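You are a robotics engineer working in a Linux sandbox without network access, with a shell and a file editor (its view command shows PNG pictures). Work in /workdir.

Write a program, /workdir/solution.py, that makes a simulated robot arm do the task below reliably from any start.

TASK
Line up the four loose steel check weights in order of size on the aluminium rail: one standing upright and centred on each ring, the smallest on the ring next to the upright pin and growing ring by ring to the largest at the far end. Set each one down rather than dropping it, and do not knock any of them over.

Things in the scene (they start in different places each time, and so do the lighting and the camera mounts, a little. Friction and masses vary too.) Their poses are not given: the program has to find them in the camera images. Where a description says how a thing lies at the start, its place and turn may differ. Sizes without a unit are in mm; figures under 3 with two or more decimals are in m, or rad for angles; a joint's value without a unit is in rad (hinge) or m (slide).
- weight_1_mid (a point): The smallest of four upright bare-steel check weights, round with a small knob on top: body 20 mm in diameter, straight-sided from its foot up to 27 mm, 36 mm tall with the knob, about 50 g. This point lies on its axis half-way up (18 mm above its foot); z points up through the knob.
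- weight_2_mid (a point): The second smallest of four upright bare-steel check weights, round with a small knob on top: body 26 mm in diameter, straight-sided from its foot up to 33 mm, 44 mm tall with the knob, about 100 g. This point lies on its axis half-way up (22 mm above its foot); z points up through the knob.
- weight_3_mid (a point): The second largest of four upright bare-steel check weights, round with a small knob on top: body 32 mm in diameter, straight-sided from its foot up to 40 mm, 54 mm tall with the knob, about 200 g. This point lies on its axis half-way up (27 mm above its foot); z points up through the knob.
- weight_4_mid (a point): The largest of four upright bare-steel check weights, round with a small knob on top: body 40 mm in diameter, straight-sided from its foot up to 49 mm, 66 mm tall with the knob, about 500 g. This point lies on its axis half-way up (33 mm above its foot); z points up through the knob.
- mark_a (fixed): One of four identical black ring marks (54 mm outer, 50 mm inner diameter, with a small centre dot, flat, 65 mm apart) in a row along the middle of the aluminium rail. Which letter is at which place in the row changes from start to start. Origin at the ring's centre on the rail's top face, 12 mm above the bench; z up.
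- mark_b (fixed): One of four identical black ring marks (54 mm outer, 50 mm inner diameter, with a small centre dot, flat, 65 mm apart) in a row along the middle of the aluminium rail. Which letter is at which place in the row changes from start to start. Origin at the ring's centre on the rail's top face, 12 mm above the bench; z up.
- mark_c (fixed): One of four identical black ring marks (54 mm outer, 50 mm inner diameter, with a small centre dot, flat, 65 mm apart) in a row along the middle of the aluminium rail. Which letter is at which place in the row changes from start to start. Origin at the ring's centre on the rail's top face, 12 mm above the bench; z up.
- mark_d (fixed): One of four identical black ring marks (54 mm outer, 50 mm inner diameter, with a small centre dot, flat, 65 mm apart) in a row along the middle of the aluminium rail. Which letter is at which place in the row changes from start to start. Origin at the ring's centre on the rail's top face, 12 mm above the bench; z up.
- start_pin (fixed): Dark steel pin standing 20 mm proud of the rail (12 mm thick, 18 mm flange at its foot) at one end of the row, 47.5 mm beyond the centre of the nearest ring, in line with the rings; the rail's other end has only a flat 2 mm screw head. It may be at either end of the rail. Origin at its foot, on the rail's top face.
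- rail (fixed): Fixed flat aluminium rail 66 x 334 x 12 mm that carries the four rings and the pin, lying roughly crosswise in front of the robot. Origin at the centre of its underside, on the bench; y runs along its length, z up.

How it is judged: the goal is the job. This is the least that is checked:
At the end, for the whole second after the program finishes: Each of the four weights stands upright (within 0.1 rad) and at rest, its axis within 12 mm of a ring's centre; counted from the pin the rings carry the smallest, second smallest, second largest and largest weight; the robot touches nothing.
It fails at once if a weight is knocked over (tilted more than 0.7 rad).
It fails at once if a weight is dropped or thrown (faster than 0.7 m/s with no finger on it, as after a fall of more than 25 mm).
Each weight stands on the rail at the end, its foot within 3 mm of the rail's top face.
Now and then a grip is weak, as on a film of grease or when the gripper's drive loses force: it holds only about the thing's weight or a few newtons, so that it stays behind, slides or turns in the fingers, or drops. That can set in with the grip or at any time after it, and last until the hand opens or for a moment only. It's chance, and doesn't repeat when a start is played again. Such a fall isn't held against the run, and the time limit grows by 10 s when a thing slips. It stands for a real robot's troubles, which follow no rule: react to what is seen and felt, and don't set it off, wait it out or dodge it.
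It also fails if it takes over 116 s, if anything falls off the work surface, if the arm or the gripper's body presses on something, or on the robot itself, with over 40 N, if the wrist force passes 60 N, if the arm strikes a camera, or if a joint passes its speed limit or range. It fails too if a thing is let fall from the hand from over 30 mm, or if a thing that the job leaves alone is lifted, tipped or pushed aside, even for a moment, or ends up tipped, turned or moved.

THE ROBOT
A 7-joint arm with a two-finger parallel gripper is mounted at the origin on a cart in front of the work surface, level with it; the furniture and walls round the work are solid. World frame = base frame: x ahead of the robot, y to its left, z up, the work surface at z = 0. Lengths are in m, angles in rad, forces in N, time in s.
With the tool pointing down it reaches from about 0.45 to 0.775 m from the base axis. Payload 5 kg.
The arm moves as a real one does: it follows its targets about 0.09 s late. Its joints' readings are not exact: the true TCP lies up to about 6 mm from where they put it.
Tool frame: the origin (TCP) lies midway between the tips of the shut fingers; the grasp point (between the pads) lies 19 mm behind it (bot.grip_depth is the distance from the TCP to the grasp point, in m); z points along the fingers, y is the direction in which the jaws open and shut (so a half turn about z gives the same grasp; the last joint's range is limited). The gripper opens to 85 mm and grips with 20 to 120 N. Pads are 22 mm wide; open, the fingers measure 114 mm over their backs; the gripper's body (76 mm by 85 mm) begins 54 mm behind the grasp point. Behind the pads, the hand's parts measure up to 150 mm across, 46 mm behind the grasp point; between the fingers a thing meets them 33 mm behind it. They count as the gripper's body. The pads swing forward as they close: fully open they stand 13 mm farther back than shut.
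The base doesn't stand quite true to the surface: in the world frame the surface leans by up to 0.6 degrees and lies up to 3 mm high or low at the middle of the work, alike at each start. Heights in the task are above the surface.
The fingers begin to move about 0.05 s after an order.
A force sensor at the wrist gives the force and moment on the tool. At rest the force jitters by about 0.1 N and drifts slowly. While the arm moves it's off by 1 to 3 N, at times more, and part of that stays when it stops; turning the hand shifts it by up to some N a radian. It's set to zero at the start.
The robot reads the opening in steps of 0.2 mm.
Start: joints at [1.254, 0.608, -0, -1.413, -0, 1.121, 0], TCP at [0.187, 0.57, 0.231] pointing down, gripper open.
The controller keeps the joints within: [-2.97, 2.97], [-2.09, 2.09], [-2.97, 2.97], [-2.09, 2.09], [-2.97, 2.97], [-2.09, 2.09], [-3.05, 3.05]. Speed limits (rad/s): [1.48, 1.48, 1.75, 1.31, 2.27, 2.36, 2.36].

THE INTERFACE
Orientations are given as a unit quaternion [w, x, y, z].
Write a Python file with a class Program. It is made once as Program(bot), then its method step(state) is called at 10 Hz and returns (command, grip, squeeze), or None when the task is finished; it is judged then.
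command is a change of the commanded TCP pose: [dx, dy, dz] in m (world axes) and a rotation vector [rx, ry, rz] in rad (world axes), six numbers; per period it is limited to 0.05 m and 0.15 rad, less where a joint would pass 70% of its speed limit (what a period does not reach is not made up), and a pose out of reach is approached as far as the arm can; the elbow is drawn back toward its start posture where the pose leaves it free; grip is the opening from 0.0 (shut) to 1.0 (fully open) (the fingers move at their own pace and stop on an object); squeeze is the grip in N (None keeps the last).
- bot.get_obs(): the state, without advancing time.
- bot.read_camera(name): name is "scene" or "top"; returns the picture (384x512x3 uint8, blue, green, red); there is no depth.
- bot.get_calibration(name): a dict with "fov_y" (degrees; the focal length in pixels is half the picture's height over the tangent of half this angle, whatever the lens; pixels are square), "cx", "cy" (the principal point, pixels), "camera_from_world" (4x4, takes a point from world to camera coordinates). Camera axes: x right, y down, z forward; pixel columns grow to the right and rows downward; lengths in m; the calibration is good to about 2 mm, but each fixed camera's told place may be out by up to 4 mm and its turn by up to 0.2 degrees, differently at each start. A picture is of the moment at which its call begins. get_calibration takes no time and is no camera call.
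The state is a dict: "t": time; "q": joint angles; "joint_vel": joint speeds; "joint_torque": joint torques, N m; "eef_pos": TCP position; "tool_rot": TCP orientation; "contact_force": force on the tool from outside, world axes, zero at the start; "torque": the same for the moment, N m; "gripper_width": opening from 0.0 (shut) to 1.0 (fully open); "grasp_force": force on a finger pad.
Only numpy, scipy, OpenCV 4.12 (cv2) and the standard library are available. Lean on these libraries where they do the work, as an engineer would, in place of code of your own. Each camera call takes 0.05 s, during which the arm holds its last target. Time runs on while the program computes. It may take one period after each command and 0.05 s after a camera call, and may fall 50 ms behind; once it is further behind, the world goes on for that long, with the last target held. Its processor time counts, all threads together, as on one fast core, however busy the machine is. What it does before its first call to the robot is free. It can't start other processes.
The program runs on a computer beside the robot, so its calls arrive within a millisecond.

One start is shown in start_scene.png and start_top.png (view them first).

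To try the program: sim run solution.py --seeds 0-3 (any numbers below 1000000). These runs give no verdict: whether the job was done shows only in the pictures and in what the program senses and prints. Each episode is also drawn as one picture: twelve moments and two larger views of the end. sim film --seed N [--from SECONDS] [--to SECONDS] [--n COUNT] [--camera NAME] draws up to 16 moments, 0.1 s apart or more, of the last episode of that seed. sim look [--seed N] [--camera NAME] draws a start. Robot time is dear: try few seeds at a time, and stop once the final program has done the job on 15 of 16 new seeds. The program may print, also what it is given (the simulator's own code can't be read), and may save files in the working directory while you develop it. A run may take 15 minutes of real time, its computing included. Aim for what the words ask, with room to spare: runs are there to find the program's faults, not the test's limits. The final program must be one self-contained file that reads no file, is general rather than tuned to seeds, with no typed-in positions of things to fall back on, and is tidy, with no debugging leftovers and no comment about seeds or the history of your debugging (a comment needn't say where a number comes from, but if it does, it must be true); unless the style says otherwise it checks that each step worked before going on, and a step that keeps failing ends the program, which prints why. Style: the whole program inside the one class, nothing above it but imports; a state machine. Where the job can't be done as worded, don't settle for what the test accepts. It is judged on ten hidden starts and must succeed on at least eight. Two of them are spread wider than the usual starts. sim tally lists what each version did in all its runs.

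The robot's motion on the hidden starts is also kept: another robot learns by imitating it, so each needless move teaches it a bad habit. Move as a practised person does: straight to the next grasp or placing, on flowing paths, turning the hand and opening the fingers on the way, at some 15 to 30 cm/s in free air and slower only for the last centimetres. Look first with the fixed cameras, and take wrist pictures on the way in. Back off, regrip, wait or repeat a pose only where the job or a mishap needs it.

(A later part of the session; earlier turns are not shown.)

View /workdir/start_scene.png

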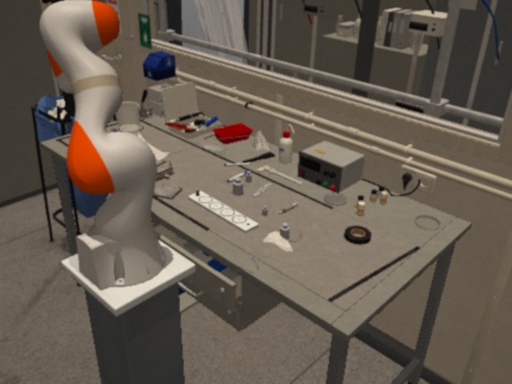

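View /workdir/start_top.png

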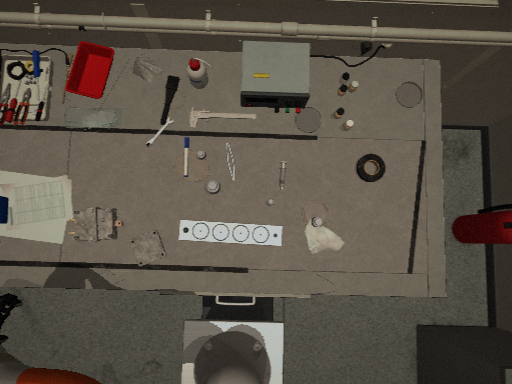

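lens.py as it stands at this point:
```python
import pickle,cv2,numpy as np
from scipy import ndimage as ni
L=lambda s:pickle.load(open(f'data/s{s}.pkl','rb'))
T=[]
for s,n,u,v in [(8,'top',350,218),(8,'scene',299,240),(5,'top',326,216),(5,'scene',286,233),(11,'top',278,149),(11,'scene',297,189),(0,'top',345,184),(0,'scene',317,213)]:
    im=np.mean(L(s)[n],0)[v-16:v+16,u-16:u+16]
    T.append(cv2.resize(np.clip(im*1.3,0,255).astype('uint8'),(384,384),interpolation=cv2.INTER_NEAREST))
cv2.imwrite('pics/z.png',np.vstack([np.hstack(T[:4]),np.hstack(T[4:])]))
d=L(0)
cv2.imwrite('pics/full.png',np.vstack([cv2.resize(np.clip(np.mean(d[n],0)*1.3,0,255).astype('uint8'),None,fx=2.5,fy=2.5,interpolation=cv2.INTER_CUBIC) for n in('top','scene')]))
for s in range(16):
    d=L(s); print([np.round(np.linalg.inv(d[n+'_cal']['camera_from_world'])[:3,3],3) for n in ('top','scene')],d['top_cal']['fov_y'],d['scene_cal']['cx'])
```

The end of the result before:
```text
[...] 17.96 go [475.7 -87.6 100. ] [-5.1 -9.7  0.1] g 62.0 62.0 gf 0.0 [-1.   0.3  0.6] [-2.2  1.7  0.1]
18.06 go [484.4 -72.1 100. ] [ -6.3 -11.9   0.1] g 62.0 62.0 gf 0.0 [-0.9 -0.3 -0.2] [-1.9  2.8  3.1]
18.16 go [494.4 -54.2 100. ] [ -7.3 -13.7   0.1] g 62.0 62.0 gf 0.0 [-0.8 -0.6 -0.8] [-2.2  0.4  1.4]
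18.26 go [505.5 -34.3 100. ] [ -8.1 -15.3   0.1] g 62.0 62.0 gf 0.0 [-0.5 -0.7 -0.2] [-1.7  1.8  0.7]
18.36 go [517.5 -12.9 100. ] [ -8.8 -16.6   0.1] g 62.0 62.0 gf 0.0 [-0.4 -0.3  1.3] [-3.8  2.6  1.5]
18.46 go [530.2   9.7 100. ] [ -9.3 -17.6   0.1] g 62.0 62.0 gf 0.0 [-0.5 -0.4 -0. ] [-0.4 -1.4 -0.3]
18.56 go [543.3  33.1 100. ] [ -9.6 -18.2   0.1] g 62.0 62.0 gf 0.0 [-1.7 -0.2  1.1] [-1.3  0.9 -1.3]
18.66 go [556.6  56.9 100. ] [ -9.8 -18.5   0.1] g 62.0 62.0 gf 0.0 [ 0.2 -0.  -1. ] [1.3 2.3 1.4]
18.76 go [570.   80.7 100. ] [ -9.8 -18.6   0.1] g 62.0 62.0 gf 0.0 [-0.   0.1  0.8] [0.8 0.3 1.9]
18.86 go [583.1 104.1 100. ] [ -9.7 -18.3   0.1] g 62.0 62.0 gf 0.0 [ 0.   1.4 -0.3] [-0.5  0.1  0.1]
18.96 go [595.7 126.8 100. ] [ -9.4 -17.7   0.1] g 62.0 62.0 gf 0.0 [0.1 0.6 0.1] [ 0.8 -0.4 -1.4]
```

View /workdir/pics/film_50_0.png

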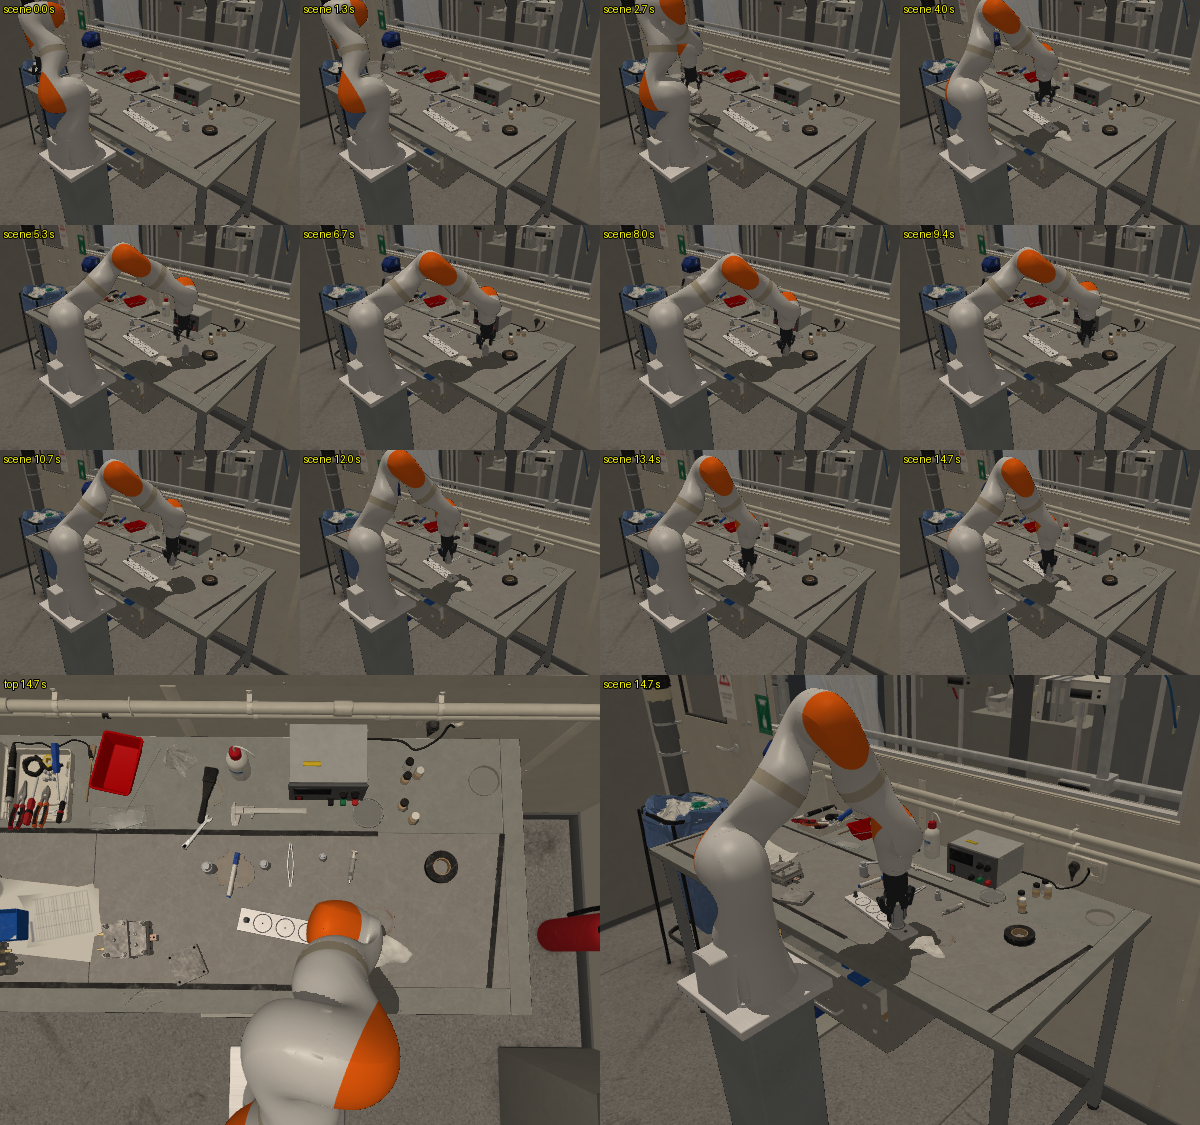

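```bash
cd /workdir; sed -i 's/(20 if s.tag=="touch" else 40)/20/; s/\.022+h/.017+h/' exp1.py; sim run exp1.py --seeds 1-3 | grep -v '^ *\[ 0'; cat > an.py <<'E'
import pickle,sys,glob,cv2,numpy as np
from visfull import Program as P
np.set_printoptions(precision=1,suppress=True,linewidth=200)
class Bot:
    def read_camera(s,n): return s.cur[2 if n=='top' else 3]
    def get_calibration(s,n): return s.d['cal'][n]
def load(f):
    d=pickle.load(open(f,'rb'));b=Bot();b.d=d;pics={p[0]:p for p in d['pics']};b.cur=pics['start']
    v=P.__new__(P);v.bot=b;v.matrix={};v.view={};v.background={};v.steel={};v.survey();return d,b,pics,v
if __name__=='__main__':
  rows=[]
  for f in sorted(glob.glob('data/e*.pkl')):
    d,b,pics,v=load(f);v.background=dict(v.view);b.cur=pics['end']
    for c in v.CAMERAS: v.photograph(c)
    print(f,v.info[2])
    for k in range(4):
        print(k,[(round(float(s),1),(p-d['r'][k])*1000) for s,p in (v.best_place(k,v.grid(d['r'][k],.015,.0005),.012,[c]) for c in v.CAMERAS)],pics['shut%d'%k][1]['gripper_width']*85,pics['shut%d'%k][1]['contact_force'])
    T=[]
    for n in('open3','shut3','hover3','open0','shut0','hover0'):
        u,w=v.project('scene',pics[n][1]['eef_pos'][:2],.05).astype(int)
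        T.append(cv2.resize(cv2.convertScaleAbs(pics[n][3][w-30:w+20,u-20:u+20],alpha=1.3),None,fx=6,fy=6,interpolation=cv2.INTER_CUBIC))
    u,w=v.project('top',v.rail,0).astype(int)
    T.append(cv2.resize(pics['end'][2][w-50:w+50,u-55:u+55],None,fx=3,fy=3,interpolation=cv2.INTER_CUBIC))
    rows.append(np.hstack(T))
  cv2.imwrite('pics/z.png',np.vstack(rows))
E
python3 an.py
```

View /workdir/pics/z.png

```text
seed 1: ran (56.97 s, 0.27 s of it while the program computed)
  peaks (forces smoothed over 0.04 s; joint_speed as a share of its limit): {'wrist_N': 31.11, 'joint_speed': 0.62}
  printed:
    True [[ 0.55080957  0.14747687]
    drift [-0.  0. -0.]
    touch 3 -0.0029419929755940266 [-7.07699274  2.10072919 29.55407657]
    drift [ 0.0001 -0.      0.0001]
    touch 2 -0.0006041366727213802 [-5.73838028  0.86119982 30.11256177]
    drift [ 0.0001 -0.      0.    ]
    touch 1 -0.00512183822914339 [-4.32516406 -0.23605845 22.7164738 ]
    drift [-0.  0. -0.]
    touch 0 -0.0009970505403329478 [-5.69130352 -1.23867036 30.48406496]
seed 2: ran (56.44 s, 0.24 s of it while the program computed)
  peaks (forces smoothed over 0.04 s; joint_speed as a share of its limit): {'wrist_N': 24.23, 'joint_speed': 0.69}
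  printed:
    True [[ 0.66994171  0.26130611]
    drift [-0.  0. -0.]
    touch 3 0.00013940881252267126 [-3.37809378  0.24307559 17.08192606]
    drift [ 0.0001 -0.      0.0001]
    touch 2 -0.0011052372144014222 [-2.59094099 -0.11783235 14.90751371]
    drift [ 0.0001 -0.      0.    ]
    touch 1 -0.0010697774164409053 [-2.48353089 -0.30341137 15.9221538 ]
    drift [0. 0. 0.]
    touch 0 -0.0021233058506107717 [-5.73816394 -1.0484222  23.50712036]
seed 3: ran (59.46 s, 0.26 s of it while the program computed)
  peaks (forces smoothed over 0.04 s; joint_speed as a share of its limit): {'wrist_N': 59.19, 'joint_speed': 0.5}
  printed:
    True [[ 0.49280518 -0.34634662]
    drift [ 0. -0.  0.]
    touch 3 -0.010365153653752394 [-3.20225056 -1.35779025 18.36547636]
    drift [0. 0. 0.]
    touch 2 0.00026315211823568774 [-7.44069369 -1.03592123 32.12819891]
    drift [0.0001 0.     0.    ]
    touch 1 -0.0023123179861649617 [-4.82351646 -0.06661244 18.86015222]
    drift [ 0. -0.  0.]
    touch 0 0.005536615326405751 [-13.06772951   1.13142159  57.67633664]
seed 1 drawn, picture: /workdir/pics/film_54_1.png
seed 2 drawn, picture: /workdir/pics/film_54_2.png
seed 3 drawn, picture: /workdir/pics/film_54_3.png
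3 run
data/e426.pkl [ 1.5 -1.4]
0 [(2.3, array([-1.5,  0.5])), (4.8, array([-1.5,  1. ]))] 18.97570257611241 [-0.2 -0.2  2.8]
1 [(-9.4, array([-7.5, 15. ])), (-12.7, array([ 15., -15.]))] 25.50497658079625 [0.3 0.2 0.5]
2 [(3.9, array([-2.,  0.])), (8.7, array([-2. , -0.5]))] 31.21809133489461 [-0.4  0.6  3.8]
3 [(4.0, array([-2., -2.])), (12.6, array([-3.5, -4. ]))] 39.58372365339578 [-0.7 -0.2  5.4]
data/e482.pkl [-0.6 -1. ]
0 [(1.6, array([0.5, 1. ])), (5.2, array([0.5, 0.5]))] 18.97570257611241 [-0.6 -0.   2.6]
1 [(2.3, array([ 1., -1.])), (6.9, array([ 0., -1.]))] 25.096896955503507 [-0.6 -0.   2.1]
2 [(2.6, array([ 1. , -0.5])), (9.1, array([-0.5, -1.5]))] 31.01405152224824 [-0.4 -0.1  2. ]
3 [(-16.9, array([15., 15.])), (-24.3, array([ 15., -15.]))] 38.97160421545667 [0.6 0.3 2.6]
data/e496.pkl [-0.2 -0.9]
0 [(-9.4, array([ 15., -15.])), (-10.7, array([ 15., -15.]))] 19.79186182669789 [-0.1 -0.1 -0.1]
1 [(2.7, array([ 3. , -2.5])), (6.4, array([ 3., -2.]))] 24.68881733021077 [-0.6 -0.1  3.2]
2 [(3.5, array([ 3.5, -3. ])), (8.1, array([ 3. , -3.5]))] 30.810011709601874 [-0.5  0.3  3.3]
3 [(4.5, array([4., 0.])), (11.0, array([ 2., -2.]))] 38.7675644028103 [-0.4  0.5  4.8]
data/e544.pkl [-1.7 -1.3]
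0 [(1.6, array([ 2.5, -2.5])), (2.4, array([ 1.5, -2.5]))] 19.179742388758783 [-7.7  2.8 13.6]
1 [(2.1, array([ 2.5, -2.5])), (1.7, array([ 1., -2.]))] 25.096896955503507 [-0.4 -0.1  2. ]
2 [(2.2, array([ 2., -2.])), (0.1, array([ 2., -2.]))] 31.21809133489461 [-0.5  0.6  2.9]
3 [(2.7, array([ 2., -2.])), (8.3, array([ 0.5, -3.5]))] 38.97160421545667 [-0.5 -0.1  3.7]
```

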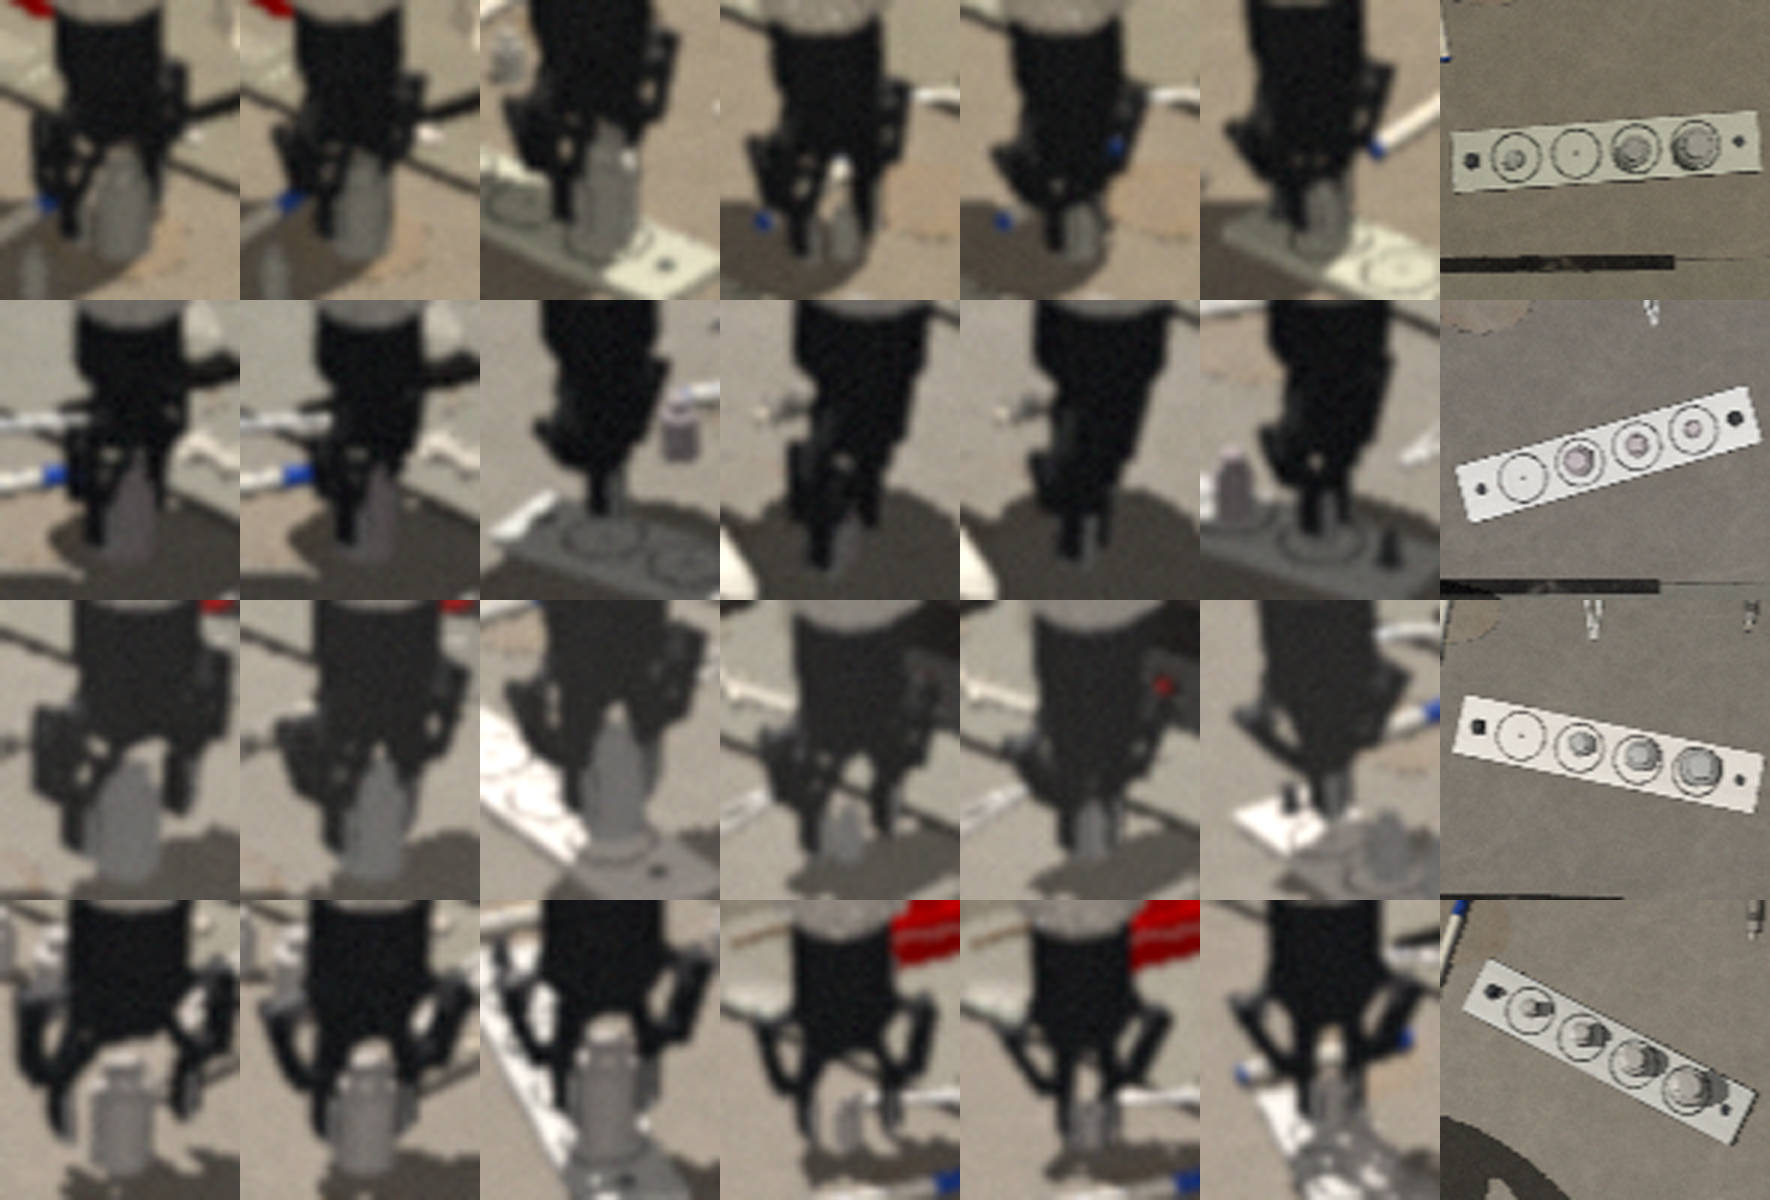

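```bash
cd /workdir; python3 - <<'E'
import pickle,subprocess
for f,n,a,b in(('e496','shut0',-1,2.2),('e426','shut1',-1,2.2),('e482','shut3',-1,2.2),('e482','shut0',-.8,5.6),('e544','shut0',-1.3,.3)):
    d=pickle.load(open(f'data/{f}.pkl','rb'));t=[p[1]['t'] for p in d['pics'] if p[0]==n][0]
    print(f,n,d['w'].round(3).tolist(),d['r'].round(3).tolist())
    for tag,p,g,o in d['log']:
        if t+a<o['t']<t+b: print('%.1f'%o['t'],tag,(o['eef_pos']*1000).round(),'w %.1f gf %.1f'%(o['gripper_width']*85,o['grasp_force']),o['contact_force'].round(1))
import cv2,numpy as np
cv2.imwrite('pics/z.png',np.vstack([np.hstack([cv2.resize(pickle.load(open(f'data/{f}.pkl','rb'))['pics'][i][2][120:260,130:390],None,fx=3,fy=3,interpolation=cv2.INTER_CUBIC) for i in(0,-1)]) for f in('e496','e426','e482')]))
E
```

View /workdir/pics/z.png

```text
e496 shut0 [[0.689, -0.097], [0.666, 0.071], [0.655, 0.232], [0.581, -0.317]] [[0.497, 0.073], [0.484, 0.009], [0.471, -0.054], [0.459, -0.118]]
50.5 close [689. -97.   9.] w 35.1 gf 0.0 [-0.3  0.1  0.2]
50.6 close [689. -97.   9.] w 30.0 gf 0.0 [-0.1  0.1  0. ]
50.7 close [689. -97.   9.] w 24.9 gf 0.0 [0.6 0.  0.2]
50.8 close [689. -97.   9.] w 20.0 gf 1.3 [0.1 0.2 0.7]
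50.9 close [690. -97.  10.] w 18.4 gf 38.9 [-0.6 -0.   2.7]
51.0 close [690. -97.  10.] w 18.4 gf 39.0 [-0.8  0.1  3.5]
51.1 close [690. -97.  10.] w 19.0 gf 20.8 [ 0.  -0.2 -0.4]
51.2 close [689. -97.   9.] w 19.8 gf 1.9 [-0.2  0.   0.1]
51.3 close [689. -97.   9.] w 19.8 gf 1.9 [-0.2  0.1  0.1]
51.4 close [689. -97.   9.] w 19.8 gf 1.9 [-0.1 -0.1 -0.1]
51.6 lift [689. -97.  10.] w 19.8 gf 1.8 [-0.1  0.2 -0.6]
51.7 lift [689. -97.  13.] w 19.6 gf 1.5 [-0.4  0.  -1.5]
51.8 lift [689. -97.  19.] w 19.6 gf 1.9 [-0.6  0.2 -0.6]
51.9 lift [689. -97.  28.] w 19.6 gf 1.9 [-0.7 -0.3 -0.9]
52.0 lift [689. -97.  38.] w 12.0 gf 5.3 [-0.9 -0.1 -1.8]
52.1 lift [689. -97.  50.] w 3.1 gf 0.0 [-0.5  0.7 -0.4]
52.2 lift [689. -97.  62.] w 0.0 gf 0.0 [-0.2  0.3 -0.4]
52.3 lift [690. -97.  74.] w 0.0 gf 0.0 [-0.1  0.2 -0.2]
52.4 lift [690. -97.  86.] w 0.0 gf 0.0 [-0.6  0.  -0.4]
52.5 lift [690. -97.  96.] w 0.0 gf 0.0 [-0.3 -0.2  1.2]
52.6 lift [690. -97. 103.] w 0.0 gf 0.0 [ 0.2 -0.4  0.5]
52.7 lift [690. -97. 108.] w 0.0 gf 0.0 [ 0.   0.3 -0.2]
52.8 lift [689. -97. 109.] w 0.0 gf 0.0 [ 0.3  0.1 -0. ]
52.9 lift [687. -95. 109.] w 0.0 gf 0.0 [ 0.7 -0.3  0.1]
53.0 lift [683. -92. 109.] w 0.0 gf 0.0 [ 0.1 -0.5  0.6]
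53.1 lift [677. -86. 109.] w 0.0 gf 0.0 [ 0.2 -0.3  0.2]
53.2 lift [669. -79. 109.] w 0.0 gf 0.0 [ 0.3 -0.2  0.5]
53.3 lift [659. -70. 109.] w 0.0 gf 0.0 [-0.  -0.6 -0.3]
53.4 lift [649. -61. 109.] w 0.0 gf 0.0 [-0.2  0.3 -0.3]
53.5 lift [637. -50. 109.] w 0.0 gf 0.0 [-0.3  0.1  1. ]
e426 shut1 [[0.551, 0.147], [0.578, -0.25], [0.595, -0.047], [0.641, 0.153]] [[0.426, 0.135], [0.429, 0.07], [0.433, 0.005], [0.436, -0.06]]
31.1 close [ 578. -250.   12.] w 46.3 gf 0.0 [0.3 0.6 0.2]
31.2 close [ 578. -250.   12.] w 41.2 gf 0.0 [0.3 0.5 0. ]
31.3 close [ 578. -250.   12.] w 36.1 gf 0.0 [0.3 0.5 0. ]
31.4 close [ 578. -250.   12.] w 31.0 gf 0.0 [0.3 0.8 0. ]
31.5 close [ 578. -250.   12.] w 25.9 gf 0.2 [-2.1  0.7  0.6]
31.6 close [ 578. -250.   12.] w 25.1 gf 19.7 [-0.4  0.5  2.4]
31.7 close [ 578. -250.   12.] w 25.1 gf 19.7 [-0.5  0.5  2.6]
31.8 close [ 578. -250.   12.] w 25.1 gf 19.6 [0.2 0.2 1.6]
31.9 close [ 578. -250.   12.] w 25.5 gf 2.4 [0.2 0.4 0.5]
32.0 close [ 578. -250.   12.] w 25.5 gf 2.3 [0.2 0.3 0.5]
32.1 close [ 578. -250.   12.] w 25.5 gf 2.3 [0.3 0.2 0.5]
32.3 lift [ 578. -250.   12.] w 25.5 gf 2.2 [ 0.1  0.2 -0.1]
32.4 lift [ 578. -250.   15.] w 25.5 gf 2.0 [ 0.4  0.7 -1. ]
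32.5 lift [ 578. -250.   21.] w 25.5 gf 1.6 [-0.1  0.3 -0.6]
32.6 lift [ 578. -250.   30.] w 25.5 gf 2.1 [ 0.3  0.1 -0.7]
32.7 lift [ 578. -250.   40.] w 20.0 gf 0.0 [ 0.3  0.3 -0.2]
32.8 lift [ 578. -250.   52.] w 12.7 gf 0.0 [-0.4  0.7  0.1]
32.9 lift [ 578. -250.   64.] w 0.2 gf 0.0 [0.5 0.6 0.6]
33.0 lift [ 578. -250.   77.] w 0.0 gf 0.0 [-0.3  0.5  0.9]
33.1 lift [ 578. -250.   88.] w 0.0 gf 0.0 [-0.1  0.6  0.4]
33.2 lift [ 578. -250.   98.] w 0.0 gf 0.0 [-0.1  0.8  0.6]
33.3 lift [ 578. -250.  105.] w 0.0 gf 0.0 [1.1 0.1 0.5]
33.4 lift [ 578. -250.  110.] w 0.0 gf 0.0 [0.2 0.2 0.4]
33.5 lift [ 578. -250.  111.] w 0.0 gf 0.0 [0.3 0.3 0.2]
33.6 lift [ 577. -248.  112.] w 0.0 gf 0.0 [-0.1  0.2  0. ]
33.7 lift [ 575. -244.  112.] w 0.0 gf 0.0 [ 0.5  0.3 -0.2]
33.8 lift [ 572. -238.  112.] w 0.0 gf 0.0 [ 1.3  0.  -0.5]
33.9 lift [ 569. -230.  112.] w 0.0 gf 0.0 [ 0.5  0.1 -0.1]
34.0 lift [ 564. -221.  112.] w 0.0 gf 0.0 [ 0.9 -0.6 -0.3]
34.1 lift [ 559. -209.  112.] w 0.0 gf 0.0 [ 0.4 -0.7  0. ]
34.2 lift [ 553. -197.  112.] w 0.0 gf 0.0 [ 0.5 -0.3 -0.6]
e482 shut3 [[0.493, -0.346], [0.559, 0.174], [0.642, -0.16], [0.674, 0.08]] [[0.483, -0.083], [0.466, -0.02], [0.449, 0.043], [0.432, 0.105]]
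6.3 close [674.  80.  17.] w 55.3 gf 0.0 [ 0.4 -0.1 -0.3]
6.4 close [674.  80.  17.] w 50.2 gf 0.0 [ 0.2 -0.2 -0.2]
6.5 close [674.  80.  17.] w 44.9 gf 0.0 [ 0.3 -0.  -0.3]
6.6 close [674.  80.  17.] w 40.0 gf 1.5 [0.4 0.  1.4]
6.7 close [674.  80.  17.] w 39.0 gf 20.5 [0.4 0.6 1.8]
6.8 close [674.  80.  17.] w 39.0 gf 20.7 [0.6 0.6 2.3]
6.9 close [674.  80.  17.] w 39.0 gf 20.7 [0.5 0.5 2.3]
7.0 close [674.  80.  17.] w 39.0 gf 20.7 [0.5 0.5 2.6]
7.1 close [674.  80.  17.] w 39.0 gf 20.7 [0.7 0.4 2.5]
7.2 close [674.  80.  17.] w 39.0 gf 20.7 [0.6 0.3 2.6]
7.4 lift [674.  80.  18.] w 39.0 gf 20.4 [ 0.3  0.  -3.4]
7.5 lift [673.  80.  21.] w 39.0 gf 20.4 [ 0.   0.1 -3.7]
7.6 lift [673.  80.  27.] w 39.0 gf 20.4 [ 0.3 -0.4 -3.6]
7.7 lift [673.  80.  35.] w 38.8 gf 20.4 [-1.  -0.5 -3.3]
7.8 lift [673.  80.  46.] w 38.6 gf 20.4 [-1.3 -0.3 -3.1]
7.9 lift [673.  80.  58.] w 33.7 gf 0.0 [-0.2 -0.7  0.1]
8.0 lift [674.  80.  70.] w 23.9 gf 19.7 [-0.2 -0.  -2.6]
8.1 lift [674.  80.  82.] w 11.0 gf 0.0 [ 0.  -0.5 -0.3]
8.2 lift [674.  80.  94.] w 0.0 gf 0.0 [-0.3 -0.3 -0.6]
8.3 lift [674.  80. 103.] w 0.0 gf 0.0 [-1.1  0.4  0.2]
8.4 lift [674.  80. 111.] w 0.0 gf 0.0 [ 0.1 -0.2  0.1]
8.5 lift [674.  80. 115.] w 0.0 gf 0.0 [-0.4 -0.1  0.1]
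8.6 lift [673.  80. 117.] w 0.0 gf 0.0 [ 0.4  0.  -0.7]
8.7 lift [670.  80. 117.] w 0.0 gf 0.0 [ 0.4  0.3 -0.4]
8.8 lift [665.  81. 117.] w 0.0 gf 0.0 [ 0.3  0.1 -0.5]
8.9 lift [656.  82. 117.] w 0.0 gf 0.0 [ 0.3 -0.4 -0.8]
9.0 lift [645.  83. 117.] w 0.0 gf 0.0 [ 1.  -0.3 -0.5]
9.1 lift [632.  84. 117.] w 0.0 gf 0.0 [ 0.5  0.6 -0.5]
9.2 lift [618.  86. 117.] w 0.0 gf 0.0 [ 0.5 -0.2 -0.4]
9.3 lift [602.  87. 117.] w 0.0 gf 0.0 [-0.4  0.  -0.3]
e482 shut0 [[0.493, -0.346], [0.559, 0.174], [0.642, -0.16], [0.674, 0.08]] [[0.483, -0.083], [0.466, -0.02], [0.449, 0.043], [0.432, 0.105]]
47.5 close [ 493. -346.    9.] w 24.9 gf 0.0 [ 0.  -0.2 -0.4]
47.6 close [ 493. -346.    9.] w 19.8 gf 0.3 [ 0.1 -0.4  0.1]
47.7 close [ 493. -346.   10.] w 19.0 gf 19.9 [-0.5  0.2  2.4]
47.8 close [ 493. -346.   10.] w 19.0 gf 20.0 [-0.5 -0.   2.7]
47.9 close [ 493. -346.   10.] w 19.0 gf 20.0 [-0.5  0.1  2.5]
48.0 close [ 493. -346.   10.] w 19.0 gf 20.0 [-0.4  0.3  2.7]
48.1 close [ 493. -346.   10.] w 19.0 gf 20.0 [-0.5 -0.   2.6]
48.2 close [ 493. -346.   10.] w 19.0 gf 20.0 [-0.6 -0.   2.6]
48.4 lift [ 493. -346.   10.] w 19.0 gf 19.7 [-0.2  0.4 -1.1]
48.5 lift [ 493. -346.   13.] w 19.0 gf 19.7 [-0.2  0.6 -1.4]
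48.6 lift [ 493. -346.   19.] w 19.0 gf 19.7 [-0.2  0.4 -1.5]
48.7 lift [ 493. -346.   28.] w 19.0 gf 19.7 [-0.1 -0.3 -1.1]
48.8 lift [ 493. -346.   38.] w 19.0 gf 19.7 [-0.2 -0.1 -1.1]
48.9 lift [ 493. -346.   50.] w 19.4 gf 10.3 [ 0.1  0.2 -1.4]
49.0 lift [ 493. -346.   62.] w 19.6 gf 3.2 [ 0.2 -0.6 -0.7]
49.1 lift [ 493. -346.   74.] w 18.8 gf 24.3 [ 0.  0. -1.]
49.2 lift [ 493. -346.   86.] w 18.8 gf 24.3 [ 0.4 -0.3 -1.2]
49.3 lift [ 493. -346.   96.] w 18.8 gf 24.3 [-0.   0.1 -0.1]
49.4 lift [ 493. -346.  103.] w 18.8 gf 24.3 [-0.7  0.6 -0.5]
49.5 lift [ 493. -346.  108.] w 18.8 gf 24.3 [-0.3  0.3  0.2]
49.6 lift [ 493. -346.  109.] w 18.8 gf 24.3 [-0.  -0.7 -0.8]
49.7 lift [ 493. -343.  109.] w 18.8 gf 24.3 [-0.1 -1.  -0.4]
49.8 lift [ 492. -338.  109.] w 18.8 gf 24.3 [ 0.1 -1.  -0.8]
49.9 lift [ 492. -329.  109.] w 18.8 gf 24.3 [-0.5 -1.2 -1. ]
50.0 lift [ 492. -318.  109.] w 18.8 gf 24.3 [ 0.1 -1.4 -1.6]
50.1 lift [ 491. -305.  109.] w 18.8 gf 24.3 [-1.3 -0.6 -0.7]
50.2 lift [ 491. -290.  109.] w 18.8 gf 24.3 [ 0.3 -0.5 -0.6]
50.3 lift [ 490. -274.  109.] w 18.8 gf 24.3 [-0.3 -0.6 -0.6]
50.4 lift [ 490. -257.  109.] w 18.8 gf 24.3 [-0.7  0.3 -0.8]
50.5 lift [ 489. -238.  109.] w 18.8 gf 24.3 [ 0.  -0.6  0.5]
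50.6 lift [ 488. -220.  109.] w 18.8 gf 24.3 [-0.7  0.1  0.2]
50.7 lift [ 487. -201.  109.] w 18.8 gf 24.3 [-0.3  0.5 -1.2]
50.8 lift [ 487. -182.  109.] w 18.8 gf 24.3 [-0.5 -0.2 -0.9]
50.9 lift [ 486. -165.  109.] w 18.8 gf 24.3 [-0.3  0.  -0.8]
51.0 lift [ 485. -148.  109.] w 18.8 gf 24.3 [-0.3  0.2 -0.2]
51.1 lift [ 485. -132.  109.] w 18.8 gf 24.3 [-0.4 -0.2 -0.7]
51.2 lift [ 484. -118.  109.] w 18.8 gf 24.3 [-0.6  0.2 -0. ]
51.3 lift [ 484. -106.  109.] w 18.8 gf 24.3 [-0.1 -0.3 -0.7]
51.4 lift [483. -96. 109.] w 18.8 gf 24.3 [-0.4  0.2 -0.9]
51.5 lift [483. -89. 109.] w 18.8 gf 24.3 [ 0.3  0.5 -0.9]
51.6 lift [483. -85. 109.] w 18.8 gf 24.3 [ 0.3  0.9 -0.9]
51.7 lift [483. -83. 109.] w 18.8 gf 24.3 [-0.5  0.1 -1. ]
51.8 lift [483. -83. 109.] w 18.8 gf 24.3 [-0.3 -0.4 -1. ]
51.9 lift [483. -83. 109.] w 18.8 gf 24.3 [-0.1 -0.5 -1. ]
52.0 lift [483. -83. 109.] w 18.8 gf 24.3 [-0.  -0.4 -0.5]
52.1 lift [483. -83. 105.] w 18.8 gf 24.3 [0.5 0.1 0.1]
52.2 lift [483. -83.  98.] w 18.8 gf 24.3 [-0.   0.3 -0.1]
52.3 lift [483. -83.  89.] w 18.8 gf 24.3 [ 0.3  0.  -0.6]
52.4 lift [483. -83.  77.] w 18.8 gf 24.3 [-1.  -0.3 -0.5]
52.5 lift [483. -83.  65.] w 18.8 gf 24.3 [-0.6 -0.3 -0.7]
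52.6 lift [483. -83.  53.] w 18.8 gf 24.3 [-0.5  0.7 -0.6]
52.7 lift [483. -83.  42.] w 18.8 gf 24.3 [-0.4  0.6 -0.7]
52.8 lift [483. -83.  34.] w 18.8 gf 24.3 [ 0.6 -0.1 -0.4]
52.9 lift [483. -83.  29.] w 18.8 gf 24.3 [ 0.1 -0.2 -1.4]
53.0 touch [483. -83.  27.] w 18.8 gf 28.6 [-9.4  0.2 44.6]
53.1 touch [483. -83.  27.] w 18.8 gf 28.5 [-10.1   0.7  44.5]
53.3 touch [483. -83.  27.] w 18.8 gf 29.1 [-11.7   0.7  50.8]
53.4 touch [483. -83.  27.] w 18.8 gf 29.8 [-13.1   1.1  57.7]
53.5 touch [483. -83.  27.] w 18.8 gf 29.8 [-13.    0.9  57.7]
53.6 touch [483. -83.  27.] w 18.8 gf 29.8 [-13.1   1.1  57.7]
e544 shut0 [[0.67, 0.261], [0.687, 0.021], [0.678, -0.043], [0.557, -0.202]] [[0.544, 0.08], [0.513, 0.023], [0.482, -0.034], [0.451, -0.091]]
43.0 close [670. 261.   9.] w 45.3 gf 0.0 [-0.5 -0.3  0.1]
43.1 close [670. 261.   9.] w 40.2 gf 0.0 [-0.1 -0.3 -0.4]
43.2 close [670. 261.   9.] w 35.1 gf 0.0 [-0.4 -0.2 -0. ]
43.3 close [670. 261.   9.] w 30.0 gf 0.0 [-0.4 -0.  -0.1]
43.4 close [670. 262.  10.] w 25.1 gf 4.5 [-6.4  3.2  9.4]
43.5 close [670. 262.  10.] w 20.0 gf 5.6 [-5.7  2.4 12. ]
43.6 close [670. 262.  10.] w 19.2 gf 21.2 [-7.8  2.7 12.6]
43.7 close [670. 262.  10.] w 19.2 gf 21.5 [-7.9  2.9 13.2]
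43.8 close [670. 262.  10.] w 19.2 gf 21.5 [-7.7  2.9 13.3]
43.9 close [670. 262.  10.] w 19.2 gf 21.5 [-7.8  2.7 13.2]
44.0 close [670. 262.  10.] w 19.2 gf 21.5 [-8.1  2.7 13.2]
44.1 close [670. 262.  10.] w 19.2 gf 21.5 [-7.7  2.8 13.6]
44.3 lift [670. 262.  10.] w 19.0 gf 19.5 [ 0.2 -0.3 -1.1]
```

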